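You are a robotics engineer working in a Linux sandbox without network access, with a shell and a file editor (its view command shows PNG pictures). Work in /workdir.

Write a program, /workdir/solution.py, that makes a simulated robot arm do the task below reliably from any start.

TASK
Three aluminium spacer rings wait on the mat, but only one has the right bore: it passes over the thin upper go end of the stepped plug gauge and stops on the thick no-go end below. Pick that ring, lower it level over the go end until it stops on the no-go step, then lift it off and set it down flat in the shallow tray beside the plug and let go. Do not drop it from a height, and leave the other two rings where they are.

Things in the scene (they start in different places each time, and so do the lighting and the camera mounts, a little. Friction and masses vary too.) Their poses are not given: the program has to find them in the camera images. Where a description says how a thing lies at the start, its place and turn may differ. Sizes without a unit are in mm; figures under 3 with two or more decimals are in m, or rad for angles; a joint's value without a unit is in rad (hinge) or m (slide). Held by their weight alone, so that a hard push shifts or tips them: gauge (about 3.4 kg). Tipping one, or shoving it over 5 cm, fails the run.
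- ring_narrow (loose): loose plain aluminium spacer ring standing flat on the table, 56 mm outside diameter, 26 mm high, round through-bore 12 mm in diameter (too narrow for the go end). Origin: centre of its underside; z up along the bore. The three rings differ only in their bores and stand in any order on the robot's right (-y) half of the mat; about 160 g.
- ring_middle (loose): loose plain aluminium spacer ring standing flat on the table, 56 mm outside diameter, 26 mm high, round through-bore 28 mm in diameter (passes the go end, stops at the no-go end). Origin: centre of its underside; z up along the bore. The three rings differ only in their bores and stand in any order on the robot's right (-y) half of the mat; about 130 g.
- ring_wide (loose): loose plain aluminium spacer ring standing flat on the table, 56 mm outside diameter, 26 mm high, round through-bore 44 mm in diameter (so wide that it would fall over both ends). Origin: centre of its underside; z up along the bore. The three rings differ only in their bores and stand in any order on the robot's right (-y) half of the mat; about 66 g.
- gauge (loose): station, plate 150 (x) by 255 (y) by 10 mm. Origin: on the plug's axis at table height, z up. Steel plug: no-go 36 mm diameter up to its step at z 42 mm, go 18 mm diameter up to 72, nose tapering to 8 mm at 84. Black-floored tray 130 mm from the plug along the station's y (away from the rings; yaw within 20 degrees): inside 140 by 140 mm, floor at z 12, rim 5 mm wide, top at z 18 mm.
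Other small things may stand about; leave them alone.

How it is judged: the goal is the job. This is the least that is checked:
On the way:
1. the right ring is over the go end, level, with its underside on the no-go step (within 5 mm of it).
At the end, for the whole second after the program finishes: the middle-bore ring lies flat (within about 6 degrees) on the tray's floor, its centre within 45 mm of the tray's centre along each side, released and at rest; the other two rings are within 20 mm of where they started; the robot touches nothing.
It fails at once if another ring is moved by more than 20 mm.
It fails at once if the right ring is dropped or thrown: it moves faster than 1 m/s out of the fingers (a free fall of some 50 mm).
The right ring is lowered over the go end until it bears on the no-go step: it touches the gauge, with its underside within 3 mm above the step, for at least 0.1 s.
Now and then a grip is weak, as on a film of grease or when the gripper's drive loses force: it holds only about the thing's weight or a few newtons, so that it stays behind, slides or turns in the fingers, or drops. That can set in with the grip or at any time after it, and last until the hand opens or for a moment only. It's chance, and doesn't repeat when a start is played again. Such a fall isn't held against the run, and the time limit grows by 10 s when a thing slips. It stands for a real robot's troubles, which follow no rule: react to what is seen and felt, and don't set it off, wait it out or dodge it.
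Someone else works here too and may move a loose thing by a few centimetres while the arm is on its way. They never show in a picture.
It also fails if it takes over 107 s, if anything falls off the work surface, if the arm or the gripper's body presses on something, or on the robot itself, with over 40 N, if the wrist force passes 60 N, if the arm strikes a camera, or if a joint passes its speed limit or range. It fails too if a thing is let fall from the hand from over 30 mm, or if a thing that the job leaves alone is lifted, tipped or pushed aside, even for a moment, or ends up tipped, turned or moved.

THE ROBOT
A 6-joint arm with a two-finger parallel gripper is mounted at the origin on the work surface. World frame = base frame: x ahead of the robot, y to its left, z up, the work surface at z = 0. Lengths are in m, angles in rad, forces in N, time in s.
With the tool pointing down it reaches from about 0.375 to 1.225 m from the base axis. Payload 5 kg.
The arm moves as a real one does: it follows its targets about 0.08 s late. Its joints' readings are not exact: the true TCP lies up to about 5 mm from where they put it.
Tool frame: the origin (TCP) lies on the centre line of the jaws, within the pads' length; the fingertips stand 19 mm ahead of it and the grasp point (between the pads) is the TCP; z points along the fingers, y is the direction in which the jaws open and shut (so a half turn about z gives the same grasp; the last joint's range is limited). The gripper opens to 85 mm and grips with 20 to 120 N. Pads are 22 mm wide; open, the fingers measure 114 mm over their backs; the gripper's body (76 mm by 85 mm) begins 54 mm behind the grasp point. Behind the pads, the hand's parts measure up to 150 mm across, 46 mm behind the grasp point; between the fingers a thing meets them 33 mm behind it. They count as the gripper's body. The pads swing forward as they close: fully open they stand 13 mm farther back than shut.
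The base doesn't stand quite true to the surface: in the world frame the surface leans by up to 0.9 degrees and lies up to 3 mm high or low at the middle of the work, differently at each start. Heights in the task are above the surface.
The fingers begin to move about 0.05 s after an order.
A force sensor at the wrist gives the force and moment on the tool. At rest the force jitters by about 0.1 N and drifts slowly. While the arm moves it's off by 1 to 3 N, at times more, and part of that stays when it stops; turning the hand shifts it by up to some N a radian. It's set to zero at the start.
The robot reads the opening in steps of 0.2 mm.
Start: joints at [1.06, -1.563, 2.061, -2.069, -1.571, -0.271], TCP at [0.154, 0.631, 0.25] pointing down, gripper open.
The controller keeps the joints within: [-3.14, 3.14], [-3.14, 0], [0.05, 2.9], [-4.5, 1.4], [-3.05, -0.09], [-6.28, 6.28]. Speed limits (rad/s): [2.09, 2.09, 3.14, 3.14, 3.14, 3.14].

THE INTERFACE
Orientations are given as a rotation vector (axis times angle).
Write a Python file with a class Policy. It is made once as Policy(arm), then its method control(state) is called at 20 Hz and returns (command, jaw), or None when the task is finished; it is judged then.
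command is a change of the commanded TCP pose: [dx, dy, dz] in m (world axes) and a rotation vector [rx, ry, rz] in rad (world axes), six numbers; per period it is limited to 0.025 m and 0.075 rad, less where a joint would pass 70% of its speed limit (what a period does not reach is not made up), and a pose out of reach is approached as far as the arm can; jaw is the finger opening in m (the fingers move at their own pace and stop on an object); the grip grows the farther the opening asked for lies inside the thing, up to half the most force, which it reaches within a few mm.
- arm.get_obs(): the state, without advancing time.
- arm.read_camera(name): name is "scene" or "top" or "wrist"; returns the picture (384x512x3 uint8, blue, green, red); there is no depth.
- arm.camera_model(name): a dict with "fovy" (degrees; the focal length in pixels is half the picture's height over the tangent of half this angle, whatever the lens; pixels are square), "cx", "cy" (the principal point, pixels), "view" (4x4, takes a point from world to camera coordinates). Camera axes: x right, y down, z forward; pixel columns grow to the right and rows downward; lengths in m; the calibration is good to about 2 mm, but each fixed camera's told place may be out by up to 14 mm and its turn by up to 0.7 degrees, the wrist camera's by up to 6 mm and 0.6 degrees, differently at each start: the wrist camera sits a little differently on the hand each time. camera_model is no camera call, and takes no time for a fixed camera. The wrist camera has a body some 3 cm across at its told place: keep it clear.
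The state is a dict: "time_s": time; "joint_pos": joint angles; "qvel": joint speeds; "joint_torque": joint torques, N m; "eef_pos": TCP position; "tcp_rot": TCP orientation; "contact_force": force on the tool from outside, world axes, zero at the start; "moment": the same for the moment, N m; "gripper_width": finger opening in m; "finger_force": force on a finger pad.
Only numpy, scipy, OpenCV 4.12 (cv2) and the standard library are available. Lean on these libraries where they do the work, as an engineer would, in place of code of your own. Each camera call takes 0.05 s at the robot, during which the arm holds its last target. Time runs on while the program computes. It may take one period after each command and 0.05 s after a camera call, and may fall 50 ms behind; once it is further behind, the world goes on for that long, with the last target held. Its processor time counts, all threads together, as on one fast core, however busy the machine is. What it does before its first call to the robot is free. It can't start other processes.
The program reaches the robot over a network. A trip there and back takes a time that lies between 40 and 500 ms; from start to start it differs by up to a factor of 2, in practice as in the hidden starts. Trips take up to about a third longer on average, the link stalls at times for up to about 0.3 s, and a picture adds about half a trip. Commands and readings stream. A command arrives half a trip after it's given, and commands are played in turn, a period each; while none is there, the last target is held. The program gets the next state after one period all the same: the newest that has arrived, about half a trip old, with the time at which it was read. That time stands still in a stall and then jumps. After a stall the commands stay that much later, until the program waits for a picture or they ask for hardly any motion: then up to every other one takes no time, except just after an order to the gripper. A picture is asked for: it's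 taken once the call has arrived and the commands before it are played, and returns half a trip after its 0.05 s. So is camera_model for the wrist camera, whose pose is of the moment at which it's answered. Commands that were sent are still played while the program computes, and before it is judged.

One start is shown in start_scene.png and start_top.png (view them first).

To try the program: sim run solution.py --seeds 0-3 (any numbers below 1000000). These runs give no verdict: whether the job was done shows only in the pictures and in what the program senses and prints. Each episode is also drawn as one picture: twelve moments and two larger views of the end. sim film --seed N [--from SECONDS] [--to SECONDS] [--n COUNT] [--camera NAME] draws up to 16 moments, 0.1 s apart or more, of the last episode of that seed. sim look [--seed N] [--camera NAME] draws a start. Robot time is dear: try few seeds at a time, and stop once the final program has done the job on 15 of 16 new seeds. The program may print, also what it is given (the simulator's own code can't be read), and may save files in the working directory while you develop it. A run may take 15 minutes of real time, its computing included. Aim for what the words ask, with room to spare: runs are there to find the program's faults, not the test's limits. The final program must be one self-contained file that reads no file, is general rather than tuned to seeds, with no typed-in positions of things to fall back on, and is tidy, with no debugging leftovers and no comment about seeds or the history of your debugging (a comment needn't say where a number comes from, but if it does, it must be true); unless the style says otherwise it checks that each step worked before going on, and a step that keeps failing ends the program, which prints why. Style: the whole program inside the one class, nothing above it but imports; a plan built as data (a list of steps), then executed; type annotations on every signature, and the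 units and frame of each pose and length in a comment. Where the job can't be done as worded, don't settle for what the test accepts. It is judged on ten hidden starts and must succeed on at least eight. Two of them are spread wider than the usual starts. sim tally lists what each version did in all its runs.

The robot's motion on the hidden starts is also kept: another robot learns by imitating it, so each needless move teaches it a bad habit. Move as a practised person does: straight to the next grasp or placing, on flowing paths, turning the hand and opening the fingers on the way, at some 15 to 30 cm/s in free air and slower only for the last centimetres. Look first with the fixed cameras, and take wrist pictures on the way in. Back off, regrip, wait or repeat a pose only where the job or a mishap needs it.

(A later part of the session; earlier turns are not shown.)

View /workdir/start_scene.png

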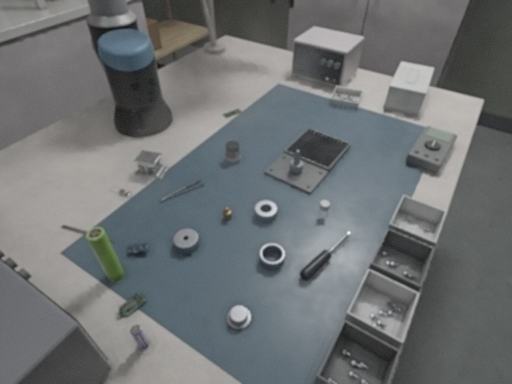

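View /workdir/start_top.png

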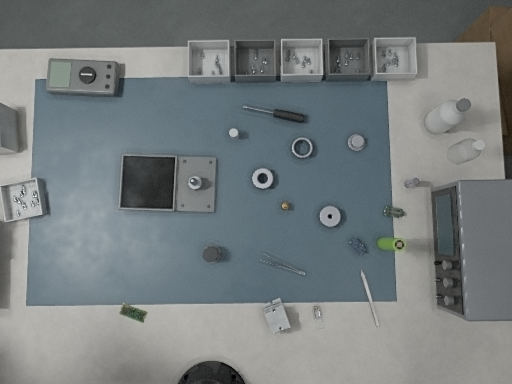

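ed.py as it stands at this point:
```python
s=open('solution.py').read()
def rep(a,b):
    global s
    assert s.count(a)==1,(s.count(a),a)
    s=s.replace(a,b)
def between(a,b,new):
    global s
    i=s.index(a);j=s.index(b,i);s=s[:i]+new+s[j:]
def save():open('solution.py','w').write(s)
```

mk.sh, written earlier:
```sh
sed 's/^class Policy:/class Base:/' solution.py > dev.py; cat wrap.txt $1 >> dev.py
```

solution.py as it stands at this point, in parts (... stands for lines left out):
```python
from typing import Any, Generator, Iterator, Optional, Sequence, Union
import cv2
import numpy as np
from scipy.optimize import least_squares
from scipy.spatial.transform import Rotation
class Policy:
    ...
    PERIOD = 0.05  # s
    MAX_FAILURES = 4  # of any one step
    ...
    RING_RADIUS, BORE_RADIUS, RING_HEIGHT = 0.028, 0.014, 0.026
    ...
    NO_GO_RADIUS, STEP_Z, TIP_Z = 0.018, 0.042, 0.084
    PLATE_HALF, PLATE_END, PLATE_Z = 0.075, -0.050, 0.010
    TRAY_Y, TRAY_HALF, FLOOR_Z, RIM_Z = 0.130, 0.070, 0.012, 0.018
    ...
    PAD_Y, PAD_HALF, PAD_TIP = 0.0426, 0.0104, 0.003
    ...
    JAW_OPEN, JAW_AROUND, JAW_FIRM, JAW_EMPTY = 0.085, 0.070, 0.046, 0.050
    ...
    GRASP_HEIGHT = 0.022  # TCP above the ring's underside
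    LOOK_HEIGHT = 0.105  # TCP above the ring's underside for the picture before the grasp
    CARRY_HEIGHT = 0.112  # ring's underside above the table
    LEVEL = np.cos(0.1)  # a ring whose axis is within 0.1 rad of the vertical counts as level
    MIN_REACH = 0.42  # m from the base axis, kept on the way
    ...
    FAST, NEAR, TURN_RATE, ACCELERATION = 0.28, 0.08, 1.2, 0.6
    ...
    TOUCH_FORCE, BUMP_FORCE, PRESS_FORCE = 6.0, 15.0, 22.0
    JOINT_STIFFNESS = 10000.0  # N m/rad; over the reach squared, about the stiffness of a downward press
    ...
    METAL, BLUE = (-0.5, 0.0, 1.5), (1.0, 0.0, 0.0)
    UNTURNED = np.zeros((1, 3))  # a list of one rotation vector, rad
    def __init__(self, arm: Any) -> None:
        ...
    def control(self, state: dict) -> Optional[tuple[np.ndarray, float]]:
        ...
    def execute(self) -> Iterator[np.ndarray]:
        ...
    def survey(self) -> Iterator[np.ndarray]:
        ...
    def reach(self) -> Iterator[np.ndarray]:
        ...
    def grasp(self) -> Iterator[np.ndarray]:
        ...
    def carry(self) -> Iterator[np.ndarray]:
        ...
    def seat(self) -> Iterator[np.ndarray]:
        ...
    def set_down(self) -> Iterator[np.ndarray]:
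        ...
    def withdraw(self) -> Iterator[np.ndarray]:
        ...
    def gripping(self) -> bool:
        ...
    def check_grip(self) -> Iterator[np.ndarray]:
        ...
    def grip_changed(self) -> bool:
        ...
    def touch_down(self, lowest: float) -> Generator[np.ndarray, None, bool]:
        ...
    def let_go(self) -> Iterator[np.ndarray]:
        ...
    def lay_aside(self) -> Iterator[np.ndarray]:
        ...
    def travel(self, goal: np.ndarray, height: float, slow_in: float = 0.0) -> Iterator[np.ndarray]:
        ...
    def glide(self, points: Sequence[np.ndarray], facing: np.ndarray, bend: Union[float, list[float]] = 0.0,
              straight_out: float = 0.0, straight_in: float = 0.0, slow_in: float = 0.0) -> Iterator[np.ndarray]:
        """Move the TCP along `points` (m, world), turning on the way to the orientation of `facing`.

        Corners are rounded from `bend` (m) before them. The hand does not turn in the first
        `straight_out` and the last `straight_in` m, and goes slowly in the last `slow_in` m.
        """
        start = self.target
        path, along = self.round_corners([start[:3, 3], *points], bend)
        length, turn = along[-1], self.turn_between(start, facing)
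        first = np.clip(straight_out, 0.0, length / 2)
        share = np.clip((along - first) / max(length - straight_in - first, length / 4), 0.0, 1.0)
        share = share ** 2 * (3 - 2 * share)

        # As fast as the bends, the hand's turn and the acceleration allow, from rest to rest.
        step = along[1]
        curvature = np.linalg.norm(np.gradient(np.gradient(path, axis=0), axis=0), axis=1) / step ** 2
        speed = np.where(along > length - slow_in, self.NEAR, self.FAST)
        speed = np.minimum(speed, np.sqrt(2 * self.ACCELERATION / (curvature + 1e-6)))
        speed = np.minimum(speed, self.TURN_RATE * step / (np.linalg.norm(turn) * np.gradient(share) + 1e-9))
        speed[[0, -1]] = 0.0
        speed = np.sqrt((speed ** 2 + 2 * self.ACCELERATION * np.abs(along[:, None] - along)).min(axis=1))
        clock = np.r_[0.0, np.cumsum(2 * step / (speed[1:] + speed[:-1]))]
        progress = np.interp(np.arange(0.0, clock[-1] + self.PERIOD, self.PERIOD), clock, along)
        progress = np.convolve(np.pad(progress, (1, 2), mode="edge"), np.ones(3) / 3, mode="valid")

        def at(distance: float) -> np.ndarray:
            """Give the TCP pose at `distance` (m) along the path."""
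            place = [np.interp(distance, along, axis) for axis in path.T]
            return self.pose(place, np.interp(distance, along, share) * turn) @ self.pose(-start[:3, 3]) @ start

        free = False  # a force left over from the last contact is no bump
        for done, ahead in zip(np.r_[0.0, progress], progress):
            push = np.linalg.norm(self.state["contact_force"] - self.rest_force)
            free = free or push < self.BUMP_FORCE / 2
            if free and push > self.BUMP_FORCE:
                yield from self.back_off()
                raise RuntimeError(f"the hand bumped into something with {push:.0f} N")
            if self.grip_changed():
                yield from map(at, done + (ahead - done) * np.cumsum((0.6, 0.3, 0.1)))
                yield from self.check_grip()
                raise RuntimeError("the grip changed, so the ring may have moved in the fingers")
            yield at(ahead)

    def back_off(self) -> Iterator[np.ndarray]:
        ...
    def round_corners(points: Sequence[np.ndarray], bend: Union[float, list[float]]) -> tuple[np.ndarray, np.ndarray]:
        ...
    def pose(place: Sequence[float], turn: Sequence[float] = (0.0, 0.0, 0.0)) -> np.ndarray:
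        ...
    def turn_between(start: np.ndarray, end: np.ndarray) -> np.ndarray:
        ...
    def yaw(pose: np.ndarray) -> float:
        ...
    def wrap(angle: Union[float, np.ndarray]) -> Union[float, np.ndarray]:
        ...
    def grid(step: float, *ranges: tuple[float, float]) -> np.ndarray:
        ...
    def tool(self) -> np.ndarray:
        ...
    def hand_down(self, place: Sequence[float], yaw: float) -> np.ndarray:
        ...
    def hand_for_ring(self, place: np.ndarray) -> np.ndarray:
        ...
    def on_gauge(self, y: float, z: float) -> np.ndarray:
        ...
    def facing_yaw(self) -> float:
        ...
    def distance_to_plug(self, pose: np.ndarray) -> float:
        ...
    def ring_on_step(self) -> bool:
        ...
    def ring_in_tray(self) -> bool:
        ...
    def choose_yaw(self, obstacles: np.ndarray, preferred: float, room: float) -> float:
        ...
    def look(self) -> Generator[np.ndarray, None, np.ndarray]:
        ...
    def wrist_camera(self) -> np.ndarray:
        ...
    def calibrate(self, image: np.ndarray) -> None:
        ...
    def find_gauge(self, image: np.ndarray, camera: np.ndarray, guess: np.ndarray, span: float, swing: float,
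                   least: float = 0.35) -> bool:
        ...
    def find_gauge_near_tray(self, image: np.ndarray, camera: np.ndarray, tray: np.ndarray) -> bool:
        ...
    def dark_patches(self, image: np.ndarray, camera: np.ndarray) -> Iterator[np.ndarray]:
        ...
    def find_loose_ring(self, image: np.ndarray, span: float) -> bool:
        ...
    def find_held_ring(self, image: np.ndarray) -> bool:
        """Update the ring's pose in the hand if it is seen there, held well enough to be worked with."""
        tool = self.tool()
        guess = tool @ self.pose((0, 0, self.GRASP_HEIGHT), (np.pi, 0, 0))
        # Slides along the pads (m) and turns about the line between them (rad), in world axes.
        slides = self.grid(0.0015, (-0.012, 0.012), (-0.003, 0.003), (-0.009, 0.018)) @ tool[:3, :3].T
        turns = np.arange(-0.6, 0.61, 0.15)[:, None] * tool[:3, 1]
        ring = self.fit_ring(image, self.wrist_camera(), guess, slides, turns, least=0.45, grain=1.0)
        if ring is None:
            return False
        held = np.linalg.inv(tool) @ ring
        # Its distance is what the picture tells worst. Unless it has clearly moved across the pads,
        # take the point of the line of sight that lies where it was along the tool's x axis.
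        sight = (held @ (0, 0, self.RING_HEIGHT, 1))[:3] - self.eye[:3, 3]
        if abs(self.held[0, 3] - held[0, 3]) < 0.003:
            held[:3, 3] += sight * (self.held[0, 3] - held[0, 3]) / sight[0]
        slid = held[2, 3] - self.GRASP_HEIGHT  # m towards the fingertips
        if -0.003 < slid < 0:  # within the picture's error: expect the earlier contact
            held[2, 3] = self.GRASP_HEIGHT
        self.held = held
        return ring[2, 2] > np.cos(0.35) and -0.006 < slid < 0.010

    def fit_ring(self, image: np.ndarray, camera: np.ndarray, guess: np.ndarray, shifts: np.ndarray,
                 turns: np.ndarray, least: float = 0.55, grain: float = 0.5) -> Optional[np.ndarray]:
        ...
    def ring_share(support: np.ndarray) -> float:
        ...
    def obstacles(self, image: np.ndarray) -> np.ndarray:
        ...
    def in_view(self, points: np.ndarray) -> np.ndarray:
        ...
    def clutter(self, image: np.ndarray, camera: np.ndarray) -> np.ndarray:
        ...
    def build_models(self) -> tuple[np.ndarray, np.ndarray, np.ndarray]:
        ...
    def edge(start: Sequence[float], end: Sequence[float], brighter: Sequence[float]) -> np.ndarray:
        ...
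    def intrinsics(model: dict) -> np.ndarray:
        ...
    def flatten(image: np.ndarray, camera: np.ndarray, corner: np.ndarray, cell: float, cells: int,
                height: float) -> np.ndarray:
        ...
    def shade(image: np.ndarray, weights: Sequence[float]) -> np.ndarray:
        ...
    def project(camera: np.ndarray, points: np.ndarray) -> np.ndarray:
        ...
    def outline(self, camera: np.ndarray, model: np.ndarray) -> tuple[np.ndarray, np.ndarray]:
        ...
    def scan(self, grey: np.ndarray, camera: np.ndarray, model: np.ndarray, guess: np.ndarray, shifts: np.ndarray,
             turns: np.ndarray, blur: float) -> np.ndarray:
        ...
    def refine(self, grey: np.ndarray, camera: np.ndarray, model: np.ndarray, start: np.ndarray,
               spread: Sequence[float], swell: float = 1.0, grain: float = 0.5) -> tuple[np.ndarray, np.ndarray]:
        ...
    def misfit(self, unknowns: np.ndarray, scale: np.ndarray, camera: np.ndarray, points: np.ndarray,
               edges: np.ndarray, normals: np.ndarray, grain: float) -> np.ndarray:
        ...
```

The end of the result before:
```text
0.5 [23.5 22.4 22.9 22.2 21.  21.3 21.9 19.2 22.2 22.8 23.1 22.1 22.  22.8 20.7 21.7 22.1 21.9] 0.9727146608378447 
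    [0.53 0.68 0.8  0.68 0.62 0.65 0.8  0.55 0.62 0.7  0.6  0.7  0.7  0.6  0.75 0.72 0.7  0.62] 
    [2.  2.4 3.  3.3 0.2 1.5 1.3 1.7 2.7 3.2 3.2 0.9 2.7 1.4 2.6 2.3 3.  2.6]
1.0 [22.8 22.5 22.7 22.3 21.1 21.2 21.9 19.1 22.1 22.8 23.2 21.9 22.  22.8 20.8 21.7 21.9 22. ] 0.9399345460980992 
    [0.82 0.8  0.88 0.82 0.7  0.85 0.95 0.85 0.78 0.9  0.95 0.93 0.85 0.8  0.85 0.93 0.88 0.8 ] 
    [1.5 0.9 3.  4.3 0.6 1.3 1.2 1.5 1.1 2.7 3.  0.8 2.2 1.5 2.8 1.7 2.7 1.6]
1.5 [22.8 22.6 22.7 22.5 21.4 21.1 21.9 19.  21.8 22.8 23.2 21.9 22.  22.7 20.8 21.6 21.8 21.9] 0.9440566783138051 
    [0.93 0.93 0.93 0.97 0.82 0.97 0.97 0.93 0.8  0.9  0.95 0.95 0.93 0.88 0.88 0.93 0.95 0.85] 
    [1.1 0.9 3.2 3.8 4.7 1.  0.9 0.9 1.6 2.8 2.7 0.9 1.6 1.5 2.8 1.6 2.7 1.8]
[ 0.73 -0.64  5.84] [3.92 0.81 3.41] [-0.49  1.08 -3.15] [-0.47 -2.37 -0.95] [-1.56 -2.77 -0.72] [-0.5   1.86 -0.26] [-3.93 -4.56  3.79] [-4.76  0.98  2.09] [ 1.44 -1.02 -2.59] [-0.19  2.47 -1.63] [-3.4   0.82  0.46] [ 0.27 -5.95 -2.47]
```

```bash
cd /workdir; sed -i 's/if -0.003 < slid < 0:/if -0.004 < slid < 0:/' solution.py; sh mk.sh; sim run dev.py --seeds 210,211 | grep -v drawn
```

```text
seed 210: ran (28.25 s, 0.33 s of it while the program computed)
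  peaks (forces smoothed over 0.04 s; joint_speed as a share of its limit): {'wrist_N': 26.64, 'joint_speed': 0.4}; upsets: ['ring_middle was moved 23 mm at 5.2 s']
  printed:
    [0.00] survey the bench tcp [154.4 631.4 250.3] yaw 76 w 85.3 f 0.0
          pads [-4.8  3.   2.5] tilt [-0. -0.] yaw 0 [16 16 16 15  0 16]
          ring [ 543.6 -292.    -0.3] tilt [ 0. -0.] yaw 0 [100 100]
          gauge [449.   82.7 -17.8] tilt [0.  0.1] yaw 5 [16 16 16 16 16 16 16 16 16 16 16]
    [0.00] reach for the ring tcp [154.4 631.4 250.3] yaw 76 w 85.3 f 0.0
    TAG 544_292
          ring [ 525.6 -280.2    3.5] tilt [ 1.3 -1.1] yaw 0 [97 97]
    [6.67] grasp the ring tcp [ 534.5 -307.5  104.7] yaw 60 w 84.9 f 0.0
    [8.59] carry it to the station tcp [ 526.1 -280.7   26. ] yaw 40 w 53.4 f 63.1
    9.5 s: could not carry it to the station: the ring slipped out of the fingers
    [9.53] reach for the ring tcp [ 512.7 -226.5  134. ] yaw 44 w 46.0 f 0.0
          ring [ 525.4 -280.     3.1] tilt [ 1.1 -0.5] yaw 0 [ 97 100]
    [11.08] grasp the ring tcp [ 513. -293.  105.] yaw 44 w 69.9 f 0.0
    [12.78] carry it to the station tcp [ 525.8 -280.2   25.7] yaw 39 w 53.4 f 63.4
          gauge [449.8 105.5   0. ] tilt [ 0.1 -0. ] yaw 5 [16 16 11 16  6 16 16  4  0  4  0]
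          ring [441.6  57.1 107. ] tilt [0.8 1.4] yaw 72 [ 90 100]
          held [ 0. -0. 22.] -> [ 0.   0.4 25.1] True
    [15.76] seat it on the no-go step tcp [441.7  58.7 134. ] yaw 72 w 53.0 f 69.9
          touch True -1.0 mm below start, 1.24s F [-3.1  0.2  6.2] f 70.6
    [18.27] set it down in the tray tcp [449.6 105.5  68.3] yaw 72 w 53.0 f 70.6
    18.9 s: could not set it down in the tray: the hand bumped into something with 19 N
    [18.95] carry it to the station tcp [449.6 105.5  73.5] yaw 72 w 53.0 f 69.9
          gauge [450.2 105.4   1.1] tilt [-0.   0.2] yaw 5 [ 5  0 12  3 13  8  9 16 16 16 16]
          ring [432.5 212.  111.4] tilt [0.2 1.6] yaw 72 [82 90]
          held [ 0.   0.4 25.1] -> [-0.   0.3 25.1] True
    [20.98] set it down in the tray tcp [432.2 214.  138.8] yaw 72 w 53.0 f 69.9
          touch True -2.7 mm below start, 2.59s F [-9.5 -2.  18.5] f 72.1
    [25.16] withdraw and check tcp [438.9 235.1  37.5] yaw 72 w 61.2 f 0.0
          gauge [450.4 105.5   1.6] tilt [-0.1  0.3] yaw 5 [ 4  1 11 14 11 13  0 16 16 16 16]
          ring [439.3 235.3  12. ] tilt [ 0.1 -1.2] yaw 0 [100 100]
    26.7 s: the ring is gauged and lies in the tray.
seed 211: ran (21.62 s, 0.33 s of it while the program computed)
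  peaks (forces smoothed over 0.04 s; joint_speed as a share of its limit): {'wrist_N': 26.74, 'joint_speed': 0.33}; upsets: ['ring_middle was moved 22 mm at 4.5 s']
  printed:
    [0.00] survey the bench tcp [154.4 631.4 250.3] yaw 76 w 85.3 f 0.0
          pads [ 1.8 -1.5  1.7] tilt [-0. -0.] yaw 0 [16 16 16 16 16  0]
          ring [ 397.6 -236.1   -0.4] tilt [-0. -0.] yaw 0 [100 100]
          gauge [468.8  58.2 -12. ] tilt [ 0.  -0.1] yaw 6 [16 16 16 16 16 16 16 16 16 16 16]
    [0.00] reach for the ring tcp [154.4 631.4 250.3] yaw 76 w 85.3 f 0.0
    TAG 398_236
          ring [ 432.6 -223.6   -1.8] tilt [-1.4  1.1] yaw 0 [97 97]
    [5.81] grasp the ring tcp [ 399.3 -254.1  104.6] yaw 96 w 84.9 f 0.0
    [7.50] carry it to the station tcp [ 431.7 -223.    22.2] yaw 96 w 54.5 f 56.4
          gauge [481.1  63.9   3.3] tilt [ 0.1 -0.3] yaw 5 [ 7 16  7 16  7 16 16  4  0  7  0]
          ring [471.   34.3 111.9] tilt [-1.3  1.2] yaw 96 [85 90]
          held [ 0.  0. 22.] -> [ 0.   0.5 22.8] True
    [10.04] seat it on the no-go step tcp [470.2  34.3 134. ] yaw 96 w 54.3 f 63.2
          touch True -4.5 mm below start, 3.45s F [-7.9  1.1 15.4] f 64.6
    [14.85] set it down in the tray tcp [480.6  63.6  65.8] yaw 96 w 54.3 f 64.6
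          touch True -2.5 mm below start, 1.90s F [-10.3  -2.2  19.9] f 65.1
    [18.84] withdraw and check tcp [468.9 193.3  36.8] yaw 96 w 59.1 f 0.0
          gauge [479.5  64.    4.9] tilt [ 0.1 -0.3] yaw 5 [ 0  1 14 13 14 13  8 16 16 11 16]
          ring [469.3 193.6  15.5] tilt [-0.2 -0.4] yaw 0 [97 97]
    20.2 s: the ring is gauged and lies in the tray.
2 run
```

```bash
cd /workdir; python3 - <<'E'
from ed import *
rep("""        free = False  # a force left over from the last contact is no bump
""","""        free = False  # until the hand is read to be 3 mm on and unloaded, a force is left from the last contact
""")
rep("""            free = free or push < self.BUMP_FORCE / 2
""","""            moved = np.linalg.norm(self.state["eef_pos"] - start[:3, 3])
            free = free or (moved > 0.003 and push < self.BUMP_FORCE / 2)
""")
between("        # Its distance is what the picture tells worst.","        self.held = held\n",
'''        # Its distance is what the picture tells worst. Unless it has clearly moved across the pads, take the
        # point of the line of sight that lies where it was along the tool's x axis; in doubt, it hangs lower.
        sight = (held @ (0, 0, self.RING_HEIGHT, 1))[:3] - self.eye[:3, 3]  # m, tool frame
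        if abs(self.held[0, 3] - held[0, 3]) < 0.003:
            shift = sight * (self.held[0, 3] - held[0, 3]) / sight[0]
            held[:3, 3] += (shift[0], shift[1], max(shift[2], 0.0))
        slid = held[2, 3] - self.GRASP_HEIGHT  # m towards the fingertips
        if -0.004 < slid < 0:
            held[2, 3] = self.GRASP_HEIGHT
''')
save()
E
awk 'length>120' solution.py; md5sum solution.py; sim run solution.py --seeds 300-303 | grep -v drawn; sim run solution.py --seeds 304-307 | grep -v drawn
```

```text
bf0fe7d9bea3e5904792a95949189ce2  solution.py
seed 300: ran (21.42 s, 0.11 s of it while the program computed)
  peaks (forces smoothed over 0.04 s; joint_speed as a share of its limit): {'wrist_N': 22.07, 'joint_speed': 0.33}; upsets: ['ring_middle was moved 15 mm at 4.6 s']
  printed:
    19.9 s: the ring is gauged and lies in the tray.
seed 301: ran (19.33 s, 0.11 s of it while the program computed)
  peaks (forces smoothed over 0.04 s; joint_speed as a share of its limit): {'wrist_N': 25.13, 'joint_speed': 0.3}; upsets: ['ring_middle was moved 23 mm at 3.8 s']
  printed:
    17.9 s: the ring is gauged and lies in the tray.
seed 302: ran (21.99 s, 0.08 s of it while the program computed)
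  peaks (forces smoothed over 0.04 s; joint_speed as a share of its limit): {'wrist_N': 29.3, 'joint_speed': 0.33}; upsets: ['ring_middle was moved 35 mm at 5.0 s']
  printed:
    20.4 s: the ring is gauged and lies in the tray.
seed 303: ran (20.89 s, 0.07 s of it while the program computed)
  peaks (forces smoothed over 0.04 s; joint_speed as a share of its limit): {'wrist_N': 24.82, 'joint_speed': 0.33}
  printed:
    19.4 s: the ring is gauged and lies in the tray.
4 run
seed 304: ran (22.62 s, 0.18 s of it while the program computed)
  peaks (forces smoothed over 0.04 s; joint_speed as a share of its limit): {'wrist_N': 22.64, 'joint_speed': 0.33}
  printed:
    21.2 s: the ring is gauged and lies in the tray.
seed 305: ran (20.59 s, 0.07 s of it while the program computed)
  peaks (forces smoothed over 0.04 s; joint_speed as a share of its limit): {'wrist_N': 26.67, 'joint_speed': 0.28}; upsets: ['ring_middle was moved 32 mm at 4.2 s']
  printed:
    19.2 s: the ring is gauged and lies in the tray.
seed 306: ran (22.27 s, 0.22 s of it while the program computed)
  peaks (forces smoothed over 0.04 s; joint_speed as a share of its limit): {'wrist_N': 31.12, 'joint_speed': 0.33}; upsets: ['ring_middle was moved 31 mm at 4.5 s']
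  printed:
    20.8 s: the ring is gauged and lies in the tray.
seed 307: ran (22.27 s, 0.12 s of it while the program computed)
  peaks (forces smoothed over 0.04 s; joint_speed as a share of its limit): {'wrist_N': 22.71, 'joint_speed': 0.33}
  printed:
    20.8 s: the ring is gauged and lies in the tray.
4 run
```

```bash
cd /workdir; sim run solution.py --seeds 308-311 | grep -v drawn; sim run solution.py --seeds 312-315 | grep -v drawn; sim tally | tail -2
```

```text
seed 308: ran (22.62 s, 0.08 s of it while the program computed)
  peaks (forces smoothed over 0.04 s; joint_speed as a share of its limit): {'wrist_N': 6.59, 'joint_speed': 0.39}; upsets: ['ring_middle was moved 21 mm at 5.0 s']
  printed:
    21.1 s: the ring is gauged and lies in the tray.
seed 309: ran (20.97 s, 0.11 s of it while the program computed)
  peaks (forces smoothed over 0.04 s; joint_speed as a share of its limit): {'wrist_N': 30.77, 'joint_speed': 0.3}
  printed:
    19.5 s: the ring is gauged and lies in the tray.
seed 310: ran (24.62 s, 0.05 s of it while the program computed)
  peaks (forces smoothed over 0.04 s; joint_speed as a share of its limit): {'wrist_N': 22.82, 'joint_speed': 0.33}
  printed:
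    8.8 s: could not carry it to the station: the ring slipped out of the fingers
    23.2 s: the ring is gauged and lies in the tray.
seed 311: ran (23.23 s, 0.15 s of it while the program computed)
  peaks (forces smoothed over 0.04 s; joint_speed as a share of its limit): {'wrist_N': 34.02, 'joint_speed': 0.31}
  printed:
    21.7 s: the ring is gauged and lies in the tray.
4 run
seed 312: ran (21.72 s, 0.24 s of it while the program computed)
  peaks (forces smoothed over 0.04 s; joint_speed as a share of its limit): {'wrist_N': 22.16, 'joint_speed': 0.41}; upsets: ['ring_middle was moved 31 mm at 5.3 s']
  printed:
    20.2 s: the ring is gauged and lies in the tray.
seed 313: ran (21.62 s, 0.26 s of it while the program computed)
  peaks (forces smoothed over 0.04 s; joint_speed as a share of its limit): {'wrist_N': 26.46, 'joint_speed': 0.29}; upsets: ['ring_middle was moved 16 mm at 4.0 s']
  printed:
    20.1 s: the ring is gauged and lies in the tray.
seed 314: ran (19.12 s, 0.24 s of it while the program computed)
  peaks (forces smoothed over 0.04 s; joint_speed as a share of its limit): {'wrist_N': 26.86, 'joint_speed': 0.3}; upsets: ['ring_middle was moved 18 mm at 4.1 s']
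  printed:
    17.6 s: the ring is gauged and lies in the tray.
seed 315: ran (21.16 s, 0.08 s of it while the program computed)
  peaks (forces smoothed over 0.04 s; joint_speed as a share of its limit): {'wrist_N': 28.03, 'joint_speed': 0.33}
  printed:
    19.8 s: the ring is gauged and lies in the tray.
4 run
version 15, dev.py: 2 runs, on seeds 210-211; peak wrist force 27 N, highest fall 0 mm, largest shift of a thing to be left alone 0 mm
version 16, solution.py as it stands: 16 runs, on seeds 300-315; peak wrist force 34 N, highest fall 0 mm, largest shift of a thing to be left alone 0 mm
```

```bash
cd /workdir; sim film --seed 308 --from 10.5 --to 20 --n 16 --camera wrist; python3 - <<'E'
import cv2,glob,numpy as np
t=[]
for s in range(300,316):
    im=cv2.imread(glob.glob(f'pics/film_*_{s}.png')[0])[675:];t.append(cv2.putText(cv2.resize(im,None,fx=.5,fy=.5,interpolation=cv2.INTER_AREA),str(s),(5,30),0,.7,(0,0,255),2))
t+=[t[0]*0]*2
cv2.imwrite('v.png',np.vstack([np.hstack(t[i:i+3]) for i in range(0,18,3)]))
E
cp $(ls -t pics/part_*308* | head -1) v2.png
```

View /workdir/v.png

View /workdir/v2.png

```text
picture: /workdir/pics/part_1_308.png
```

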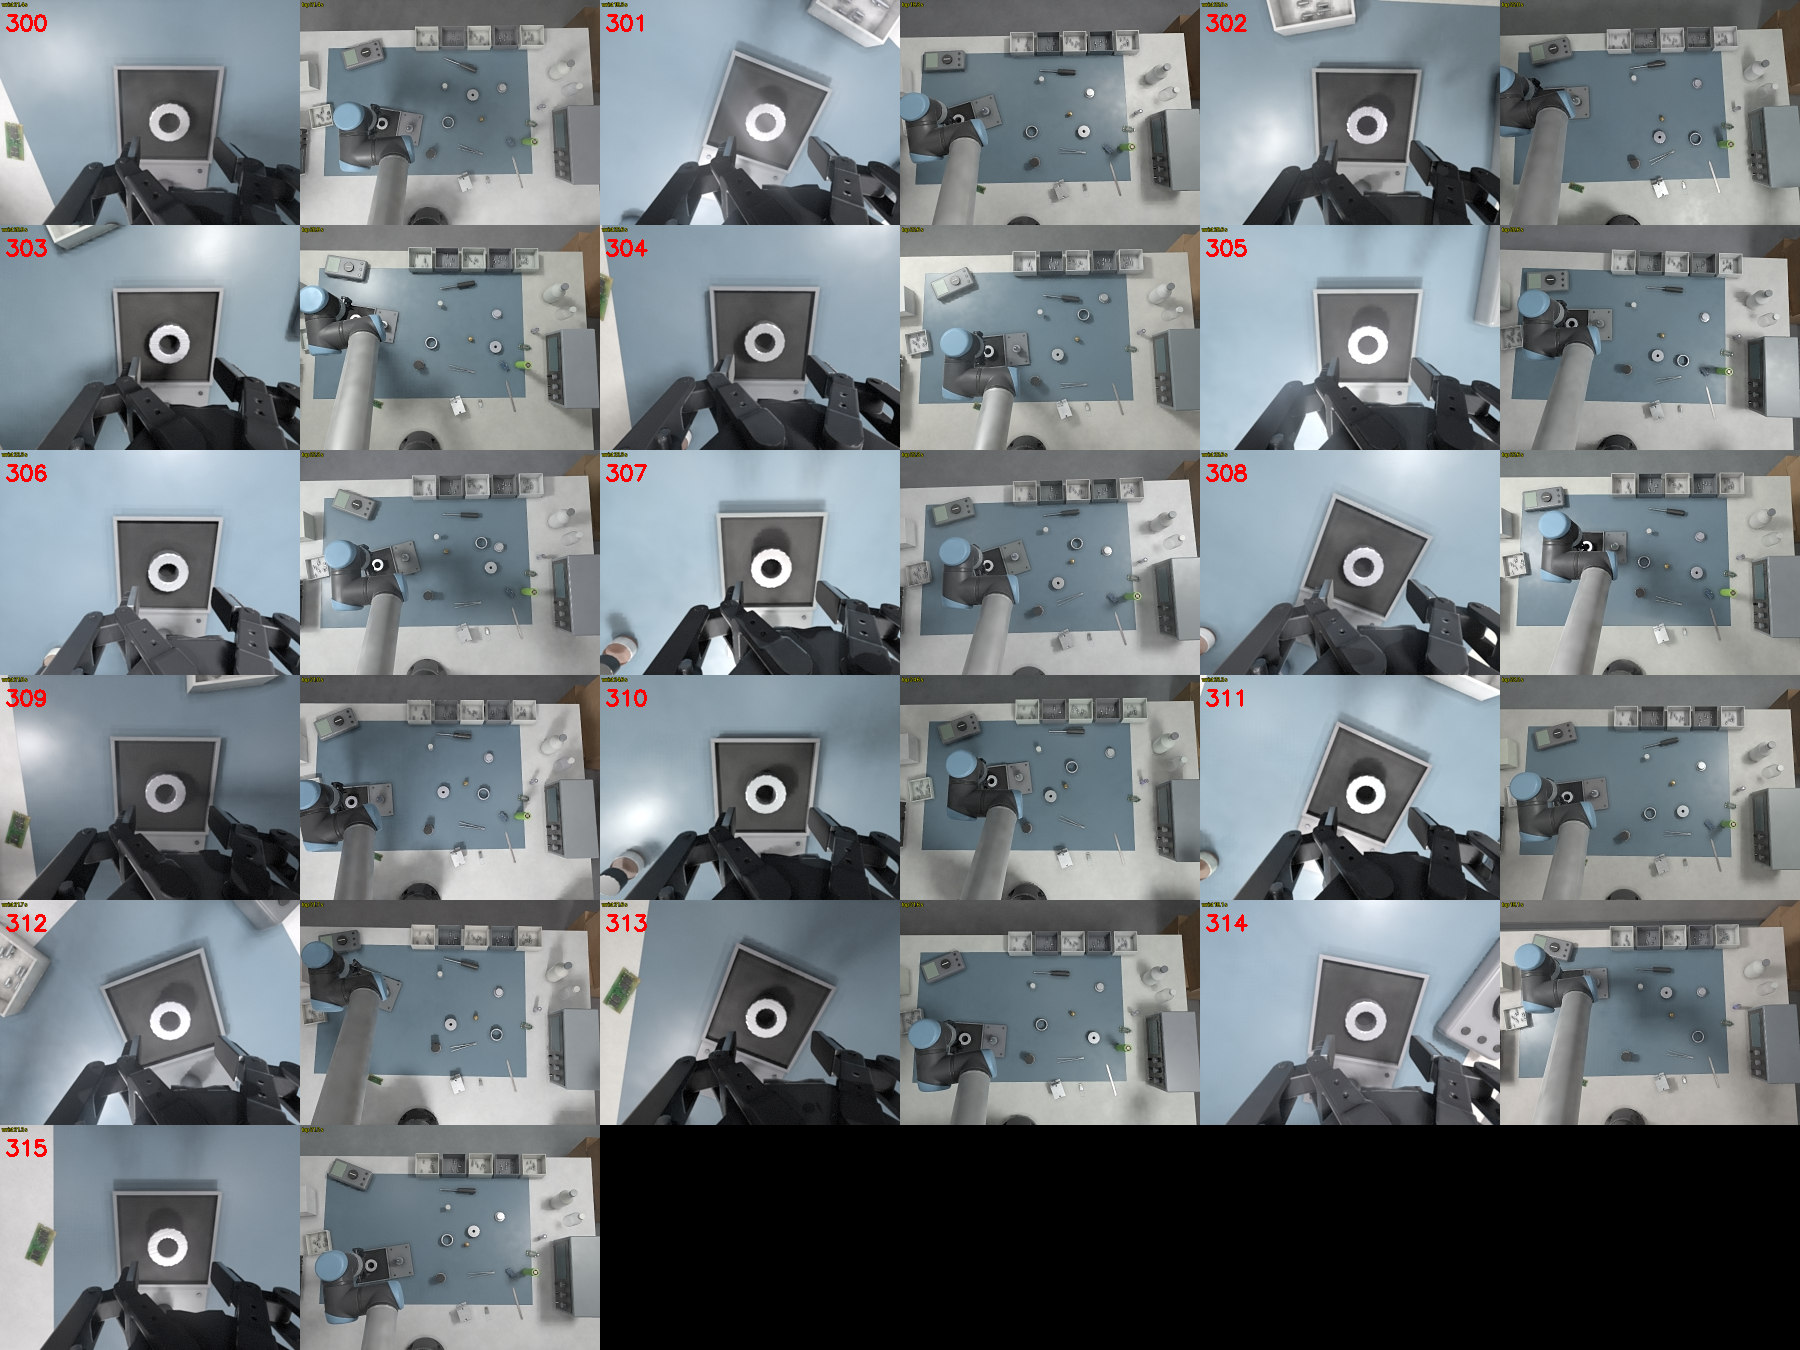

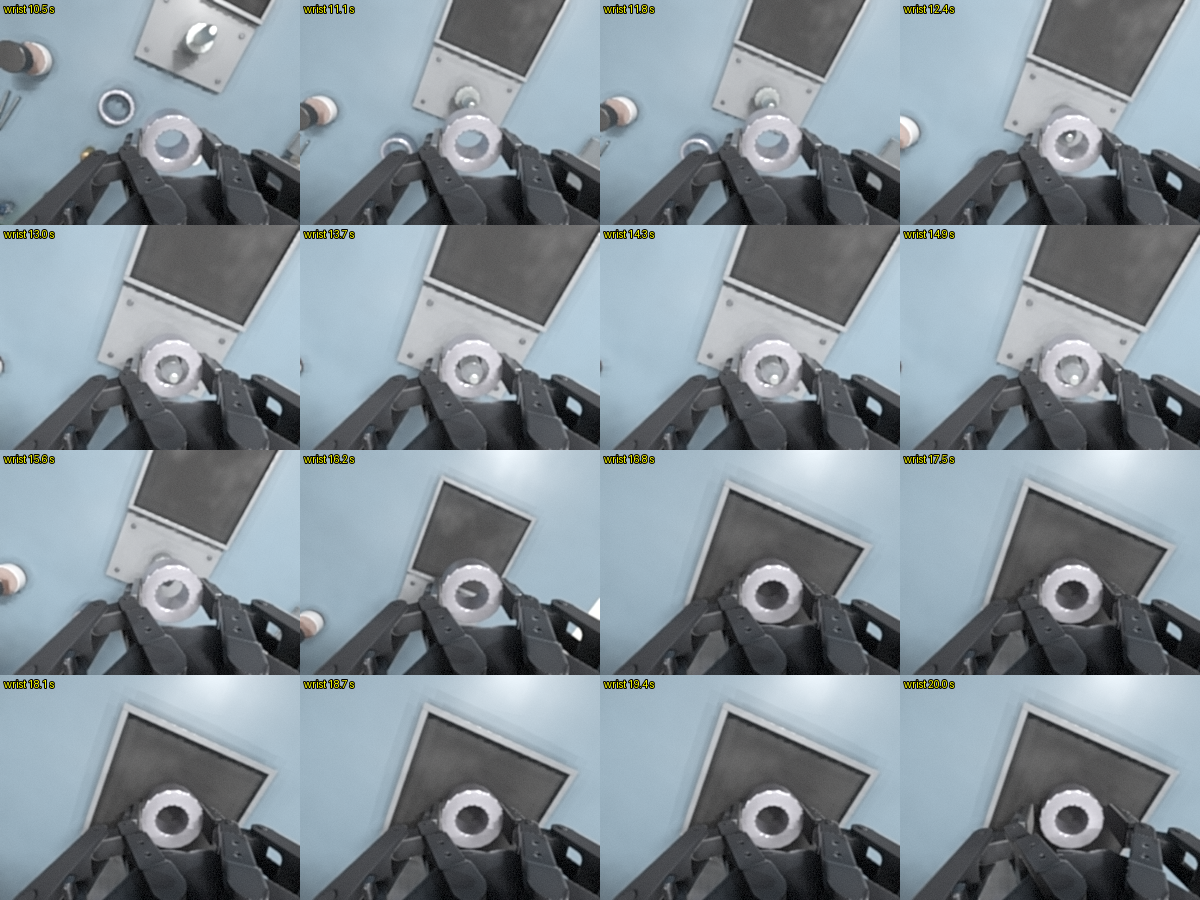

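```bash
cd /workdir; md5sum solution.py; python3 - <<'E'
import ast
t=ast.parse(open('solution.py').read());print([type(n).__name__ for n in t.body])
print([f.name for f in ast.walk(t) if isinstance(f,ast.FunctionDef) and (f.returns is None or any(a.annotation is None and a.arg!='self' for a in f.args.args))],any(isinstance(n,ast.Lambda) for n in ast.walk(t)))
E
grep -n -i "seed\|open(\|debug" solution.py; sed -n '/def let_go/,/# Geometry/p' solution.py; mkdir -p scratch; mv a*.py dev.py ed.py inj*.txt mk.sh obs.py off.py probe*.py show.py tr.py v.png v2.png vis*.py wrap.txt data scratch/; rm -rf __pycache__; ls
```

```text
bf0fe7d9bea3e5904792a95949189ce2  solution.py
['ImportFrom', 'Import', 'Import', 'ImportFrom', 'ImportFrom', 'ClassDef']
[] False
    def let_go(self) -> Iterator[np.ndarray]:
        """Open the fingers and see that they have left the ring."""
        self.ring = self.pose((self.target @ self.held)[:3, 3])
        self.grasp_yaw = self.yaw(self.target)
        self.jaw = self.JAW_AROUND
        self.facts.discard("held")
        for _ in range(30):
            yield self.target
            if self.state["gripper_width"] > 2 * self.RING_RADIUS + 0.003:
                return
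        raise RuntimeError("the fingers do not open")

    def lay_aside(self) -> Iterator[np.ndarray]:
        """Put a badly held ring down in the tray by feel, so that it can be grasped afresh."""
        hanging = 0.045  # m, the most that the ring can hang below the TCP
        goal = self.hand_down(self.on_gauge(self.TRAY_Y, self.FLOOR_Z + hanging), self.yaw(self.target))
        yield from self.travel(goal, self.target[2, 3] + 0.02)
        yield from self.touch_down(goal[2, 3] - hanging + self.GRASP_HEIGHT - 0.003)
        yield from self.let_go()

    # Motion

    def travel(self, goal: np.ndarray, height: float, slow_in: float = 0.0) -> Iterator[np.ndarray]:
        """Go up, across at TCP `height` (m, world) and down to `goal`, clear of the plug and the base."""
        start, end = self.target[:3, 3], goal[:3, 3]  # m, world frame, as are the corners between them
        rise, fall = np.r_[start[:2], max(start[2], height)], np.r_[end[:2], height]
        points, bends = [rise, fall, end], [0.05, 0.06]
        if self.distance_to_plug(self.target) < 0.09:
            bends[0] = 0.018
        # Bow outwards where the straight line would pass too near the base.
        line = np.linspace(rise, fall, 21)[1:-1]
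        reach = np.hypot(line[:, 0], line[:, 1])
        shortfall = min(self.MIN_REACH, np.hypot(*start[:2]), np.hypot(*end[:2])) - reach.min()
        if shortfall > 0.005:
            nearest = line[reach.argmin()]
            points.insert(1, np.r_[nearest[:2] * (1 + 2 * shortfall / reach.min()), nearest[2]])
            bends.insert(1, 1.0)
        yield from self.glide(points, goal, bends, straight_out=rise[2] - start[2] - bends[0], slow_in=slow_in)

    def glide(self, points: Sequence[np.ndarray], facing: np.ndarray, bend: Union[float, list[float]] = 0.0,
              straight_out: float = 0.0, straight_in: float = 0.0, slow_in: float = 0.0) -> Iterator[np.ndarray]:
        """Move the TCP along `points` (m, world), turning on the way to the orientation of `facing`.

        Corners are rounded from `bend` (m) before them. The hand does not turn in the first
        `straight_out` and the last `straight_in` m, and goes slowly in the last `slow_in` m.
        """
        start = self.target
        path, along = self.round_corners([start[:3, 3], *points], bend)
        length, turn = along[-1], self.turn_between(start, facing)
        first = np.clip(straight_out, 0.0, length / 2)
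        share = np.clip((along - first) / max(length - straight_in - first, length / 4), 0.0, 1.0)
        share = share ** 2 * (3 - 2 * share)

        # As fast as the bends, the hand's turn and the acceleration allow, from rest to rest.
        step = along[1]
        curvature = np.linalg.norm(np.gradient(np.gradient(path, axis=0), axis=0), axis=1) / step ** 2
        speed = np.where(along > length - slow_in, self.NEAR, self.FAST)
        speed = np.minimum(speed, np.sqrt(2 * self.ACCELERATION / (curvature + 1e-6)))
        speed = np.minimum(speed, self.TURN_RATE * step / (np.linalg.norm(turn) * np.gradient(share) + 1e-9))
        speed[[0, -1]] = 0.0
        speed = np.sqrt((speed ** 2 + 2 * self.ACCELERATION * np.abs(along[:, None] - along)).min(axis=1))
        clock = np.r_[0.0, np.cumsum(2 * step / (speed[1:] + speed[:-1]))]
        progress = np.interp(np.arange(0.0, clock[-1] + self.PERIOD, self.PERIOD), clock, along)
        progress = np.convolve(np.pad(progress, (1, 2), mode="edge"), np.ones(3) / 3, mode="valid")

        def at(distance: float) -> np.ndarray:
            """Give the TCP pose at `distance` (m) along the path."""
            place = [np.interp(distance, along, axis) for axis in path.T]
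            return self.pose(place, np.interp(distance, along, share) * turn) @ self.pose(-start[:3, 3]) @ start

        free = False  # until the hand is read to be 3 mm on and unloaded, a force is left from the last contact
        for done, ahead in zip(np.r_[0.0, progress], progress):
            push = np.linalg.norm(self.state["contact_force"] - self.rest_force)
            moved = np.linalg.norm(self.state["eef_pos"] - start[:3, 3])
            free = free or (moved > 0.003 and push < self.BUMP_FORCE / 2)
            if free and push > self.BUMP_FORCE:
                yield from self.back_off()
                raise RuntimeError(f"the hand bumped into something with {push:.0f} N")
            if self.grip_changed():
                yield from map(at, done + (ahead - done) * np.cumsum((0.6, 0.3, 0.1)))
                yield from self.check_grip()
                raise RuntimeError("the grip changed, so the ring may have moved in the fingers")
            yield at(ahead)

    def back_off(self) -> Iterator[np.ndarray]:
        """Take the load off at once: return to 5 mm above where the arm was last read to be."""
        start = self.target
        for place in np.linspace(start[:3, 3], self.state["eef_pos"] + (0, 0, 0.005), 5)[1:]:
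            yield self.pose(place - start[:3, 3]) @ start

    @staticmethod
    def round_corners(points: Sequence[np.ndarray], bend: Union[float, list[float]]) -> tuple[np.ndarray, np.ndarray]:
        """Give evenly spaced points of a polyline with rounded corners, and their distance along it (m)."""
        corners = [(points[0], 0.0)]
        for point, cut in zip(points[1:], [*np.broadcast_to(bend, len(points) - 2), 0.0]):
            if np.linalg.norm(point - corners[-1][0]) < 0.001 and len(corners) > 1:
                corners.pop()
            if cut == 0.0 or np.linalg.norm(point - corners[-1][0]) >= 0.001:
                corners.append((point, cut))
        u = np.linspace(0.0, 1.0, 60)[:, None]
        pieces = [corners[0][0]]
        for (before, cut_before), (corner, cut), (after, cut_after) in zip(corners, corners[1:], corners[2:]):
            a, b = (corner + (other - corner) * cut / max(np.linalg.norm(other - corner), cut + other_cut)
                    for other, other_cut in ((before, cut_before), (after, cut_after)))
            pieces.append((1 - u) ** 2 * a + 2 * u * (1 - u) * corner + u ** 2 * b)
        path = np.vstack([*pieces, corners[-1][0]])
        distance = np.r_[0.0, np.cumsum(np.linalg.norm(np.diff(path, axis=0), axis=1) + 1e-8)]
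        along = np.linspace(0.0, distance[-1], 300)
        return np.column_stack([np.interp(along, distance, axis) for axis in path.T]), along

    # Geometry
pics
scratch
solution.py
start_scene.png
start_top.png
```

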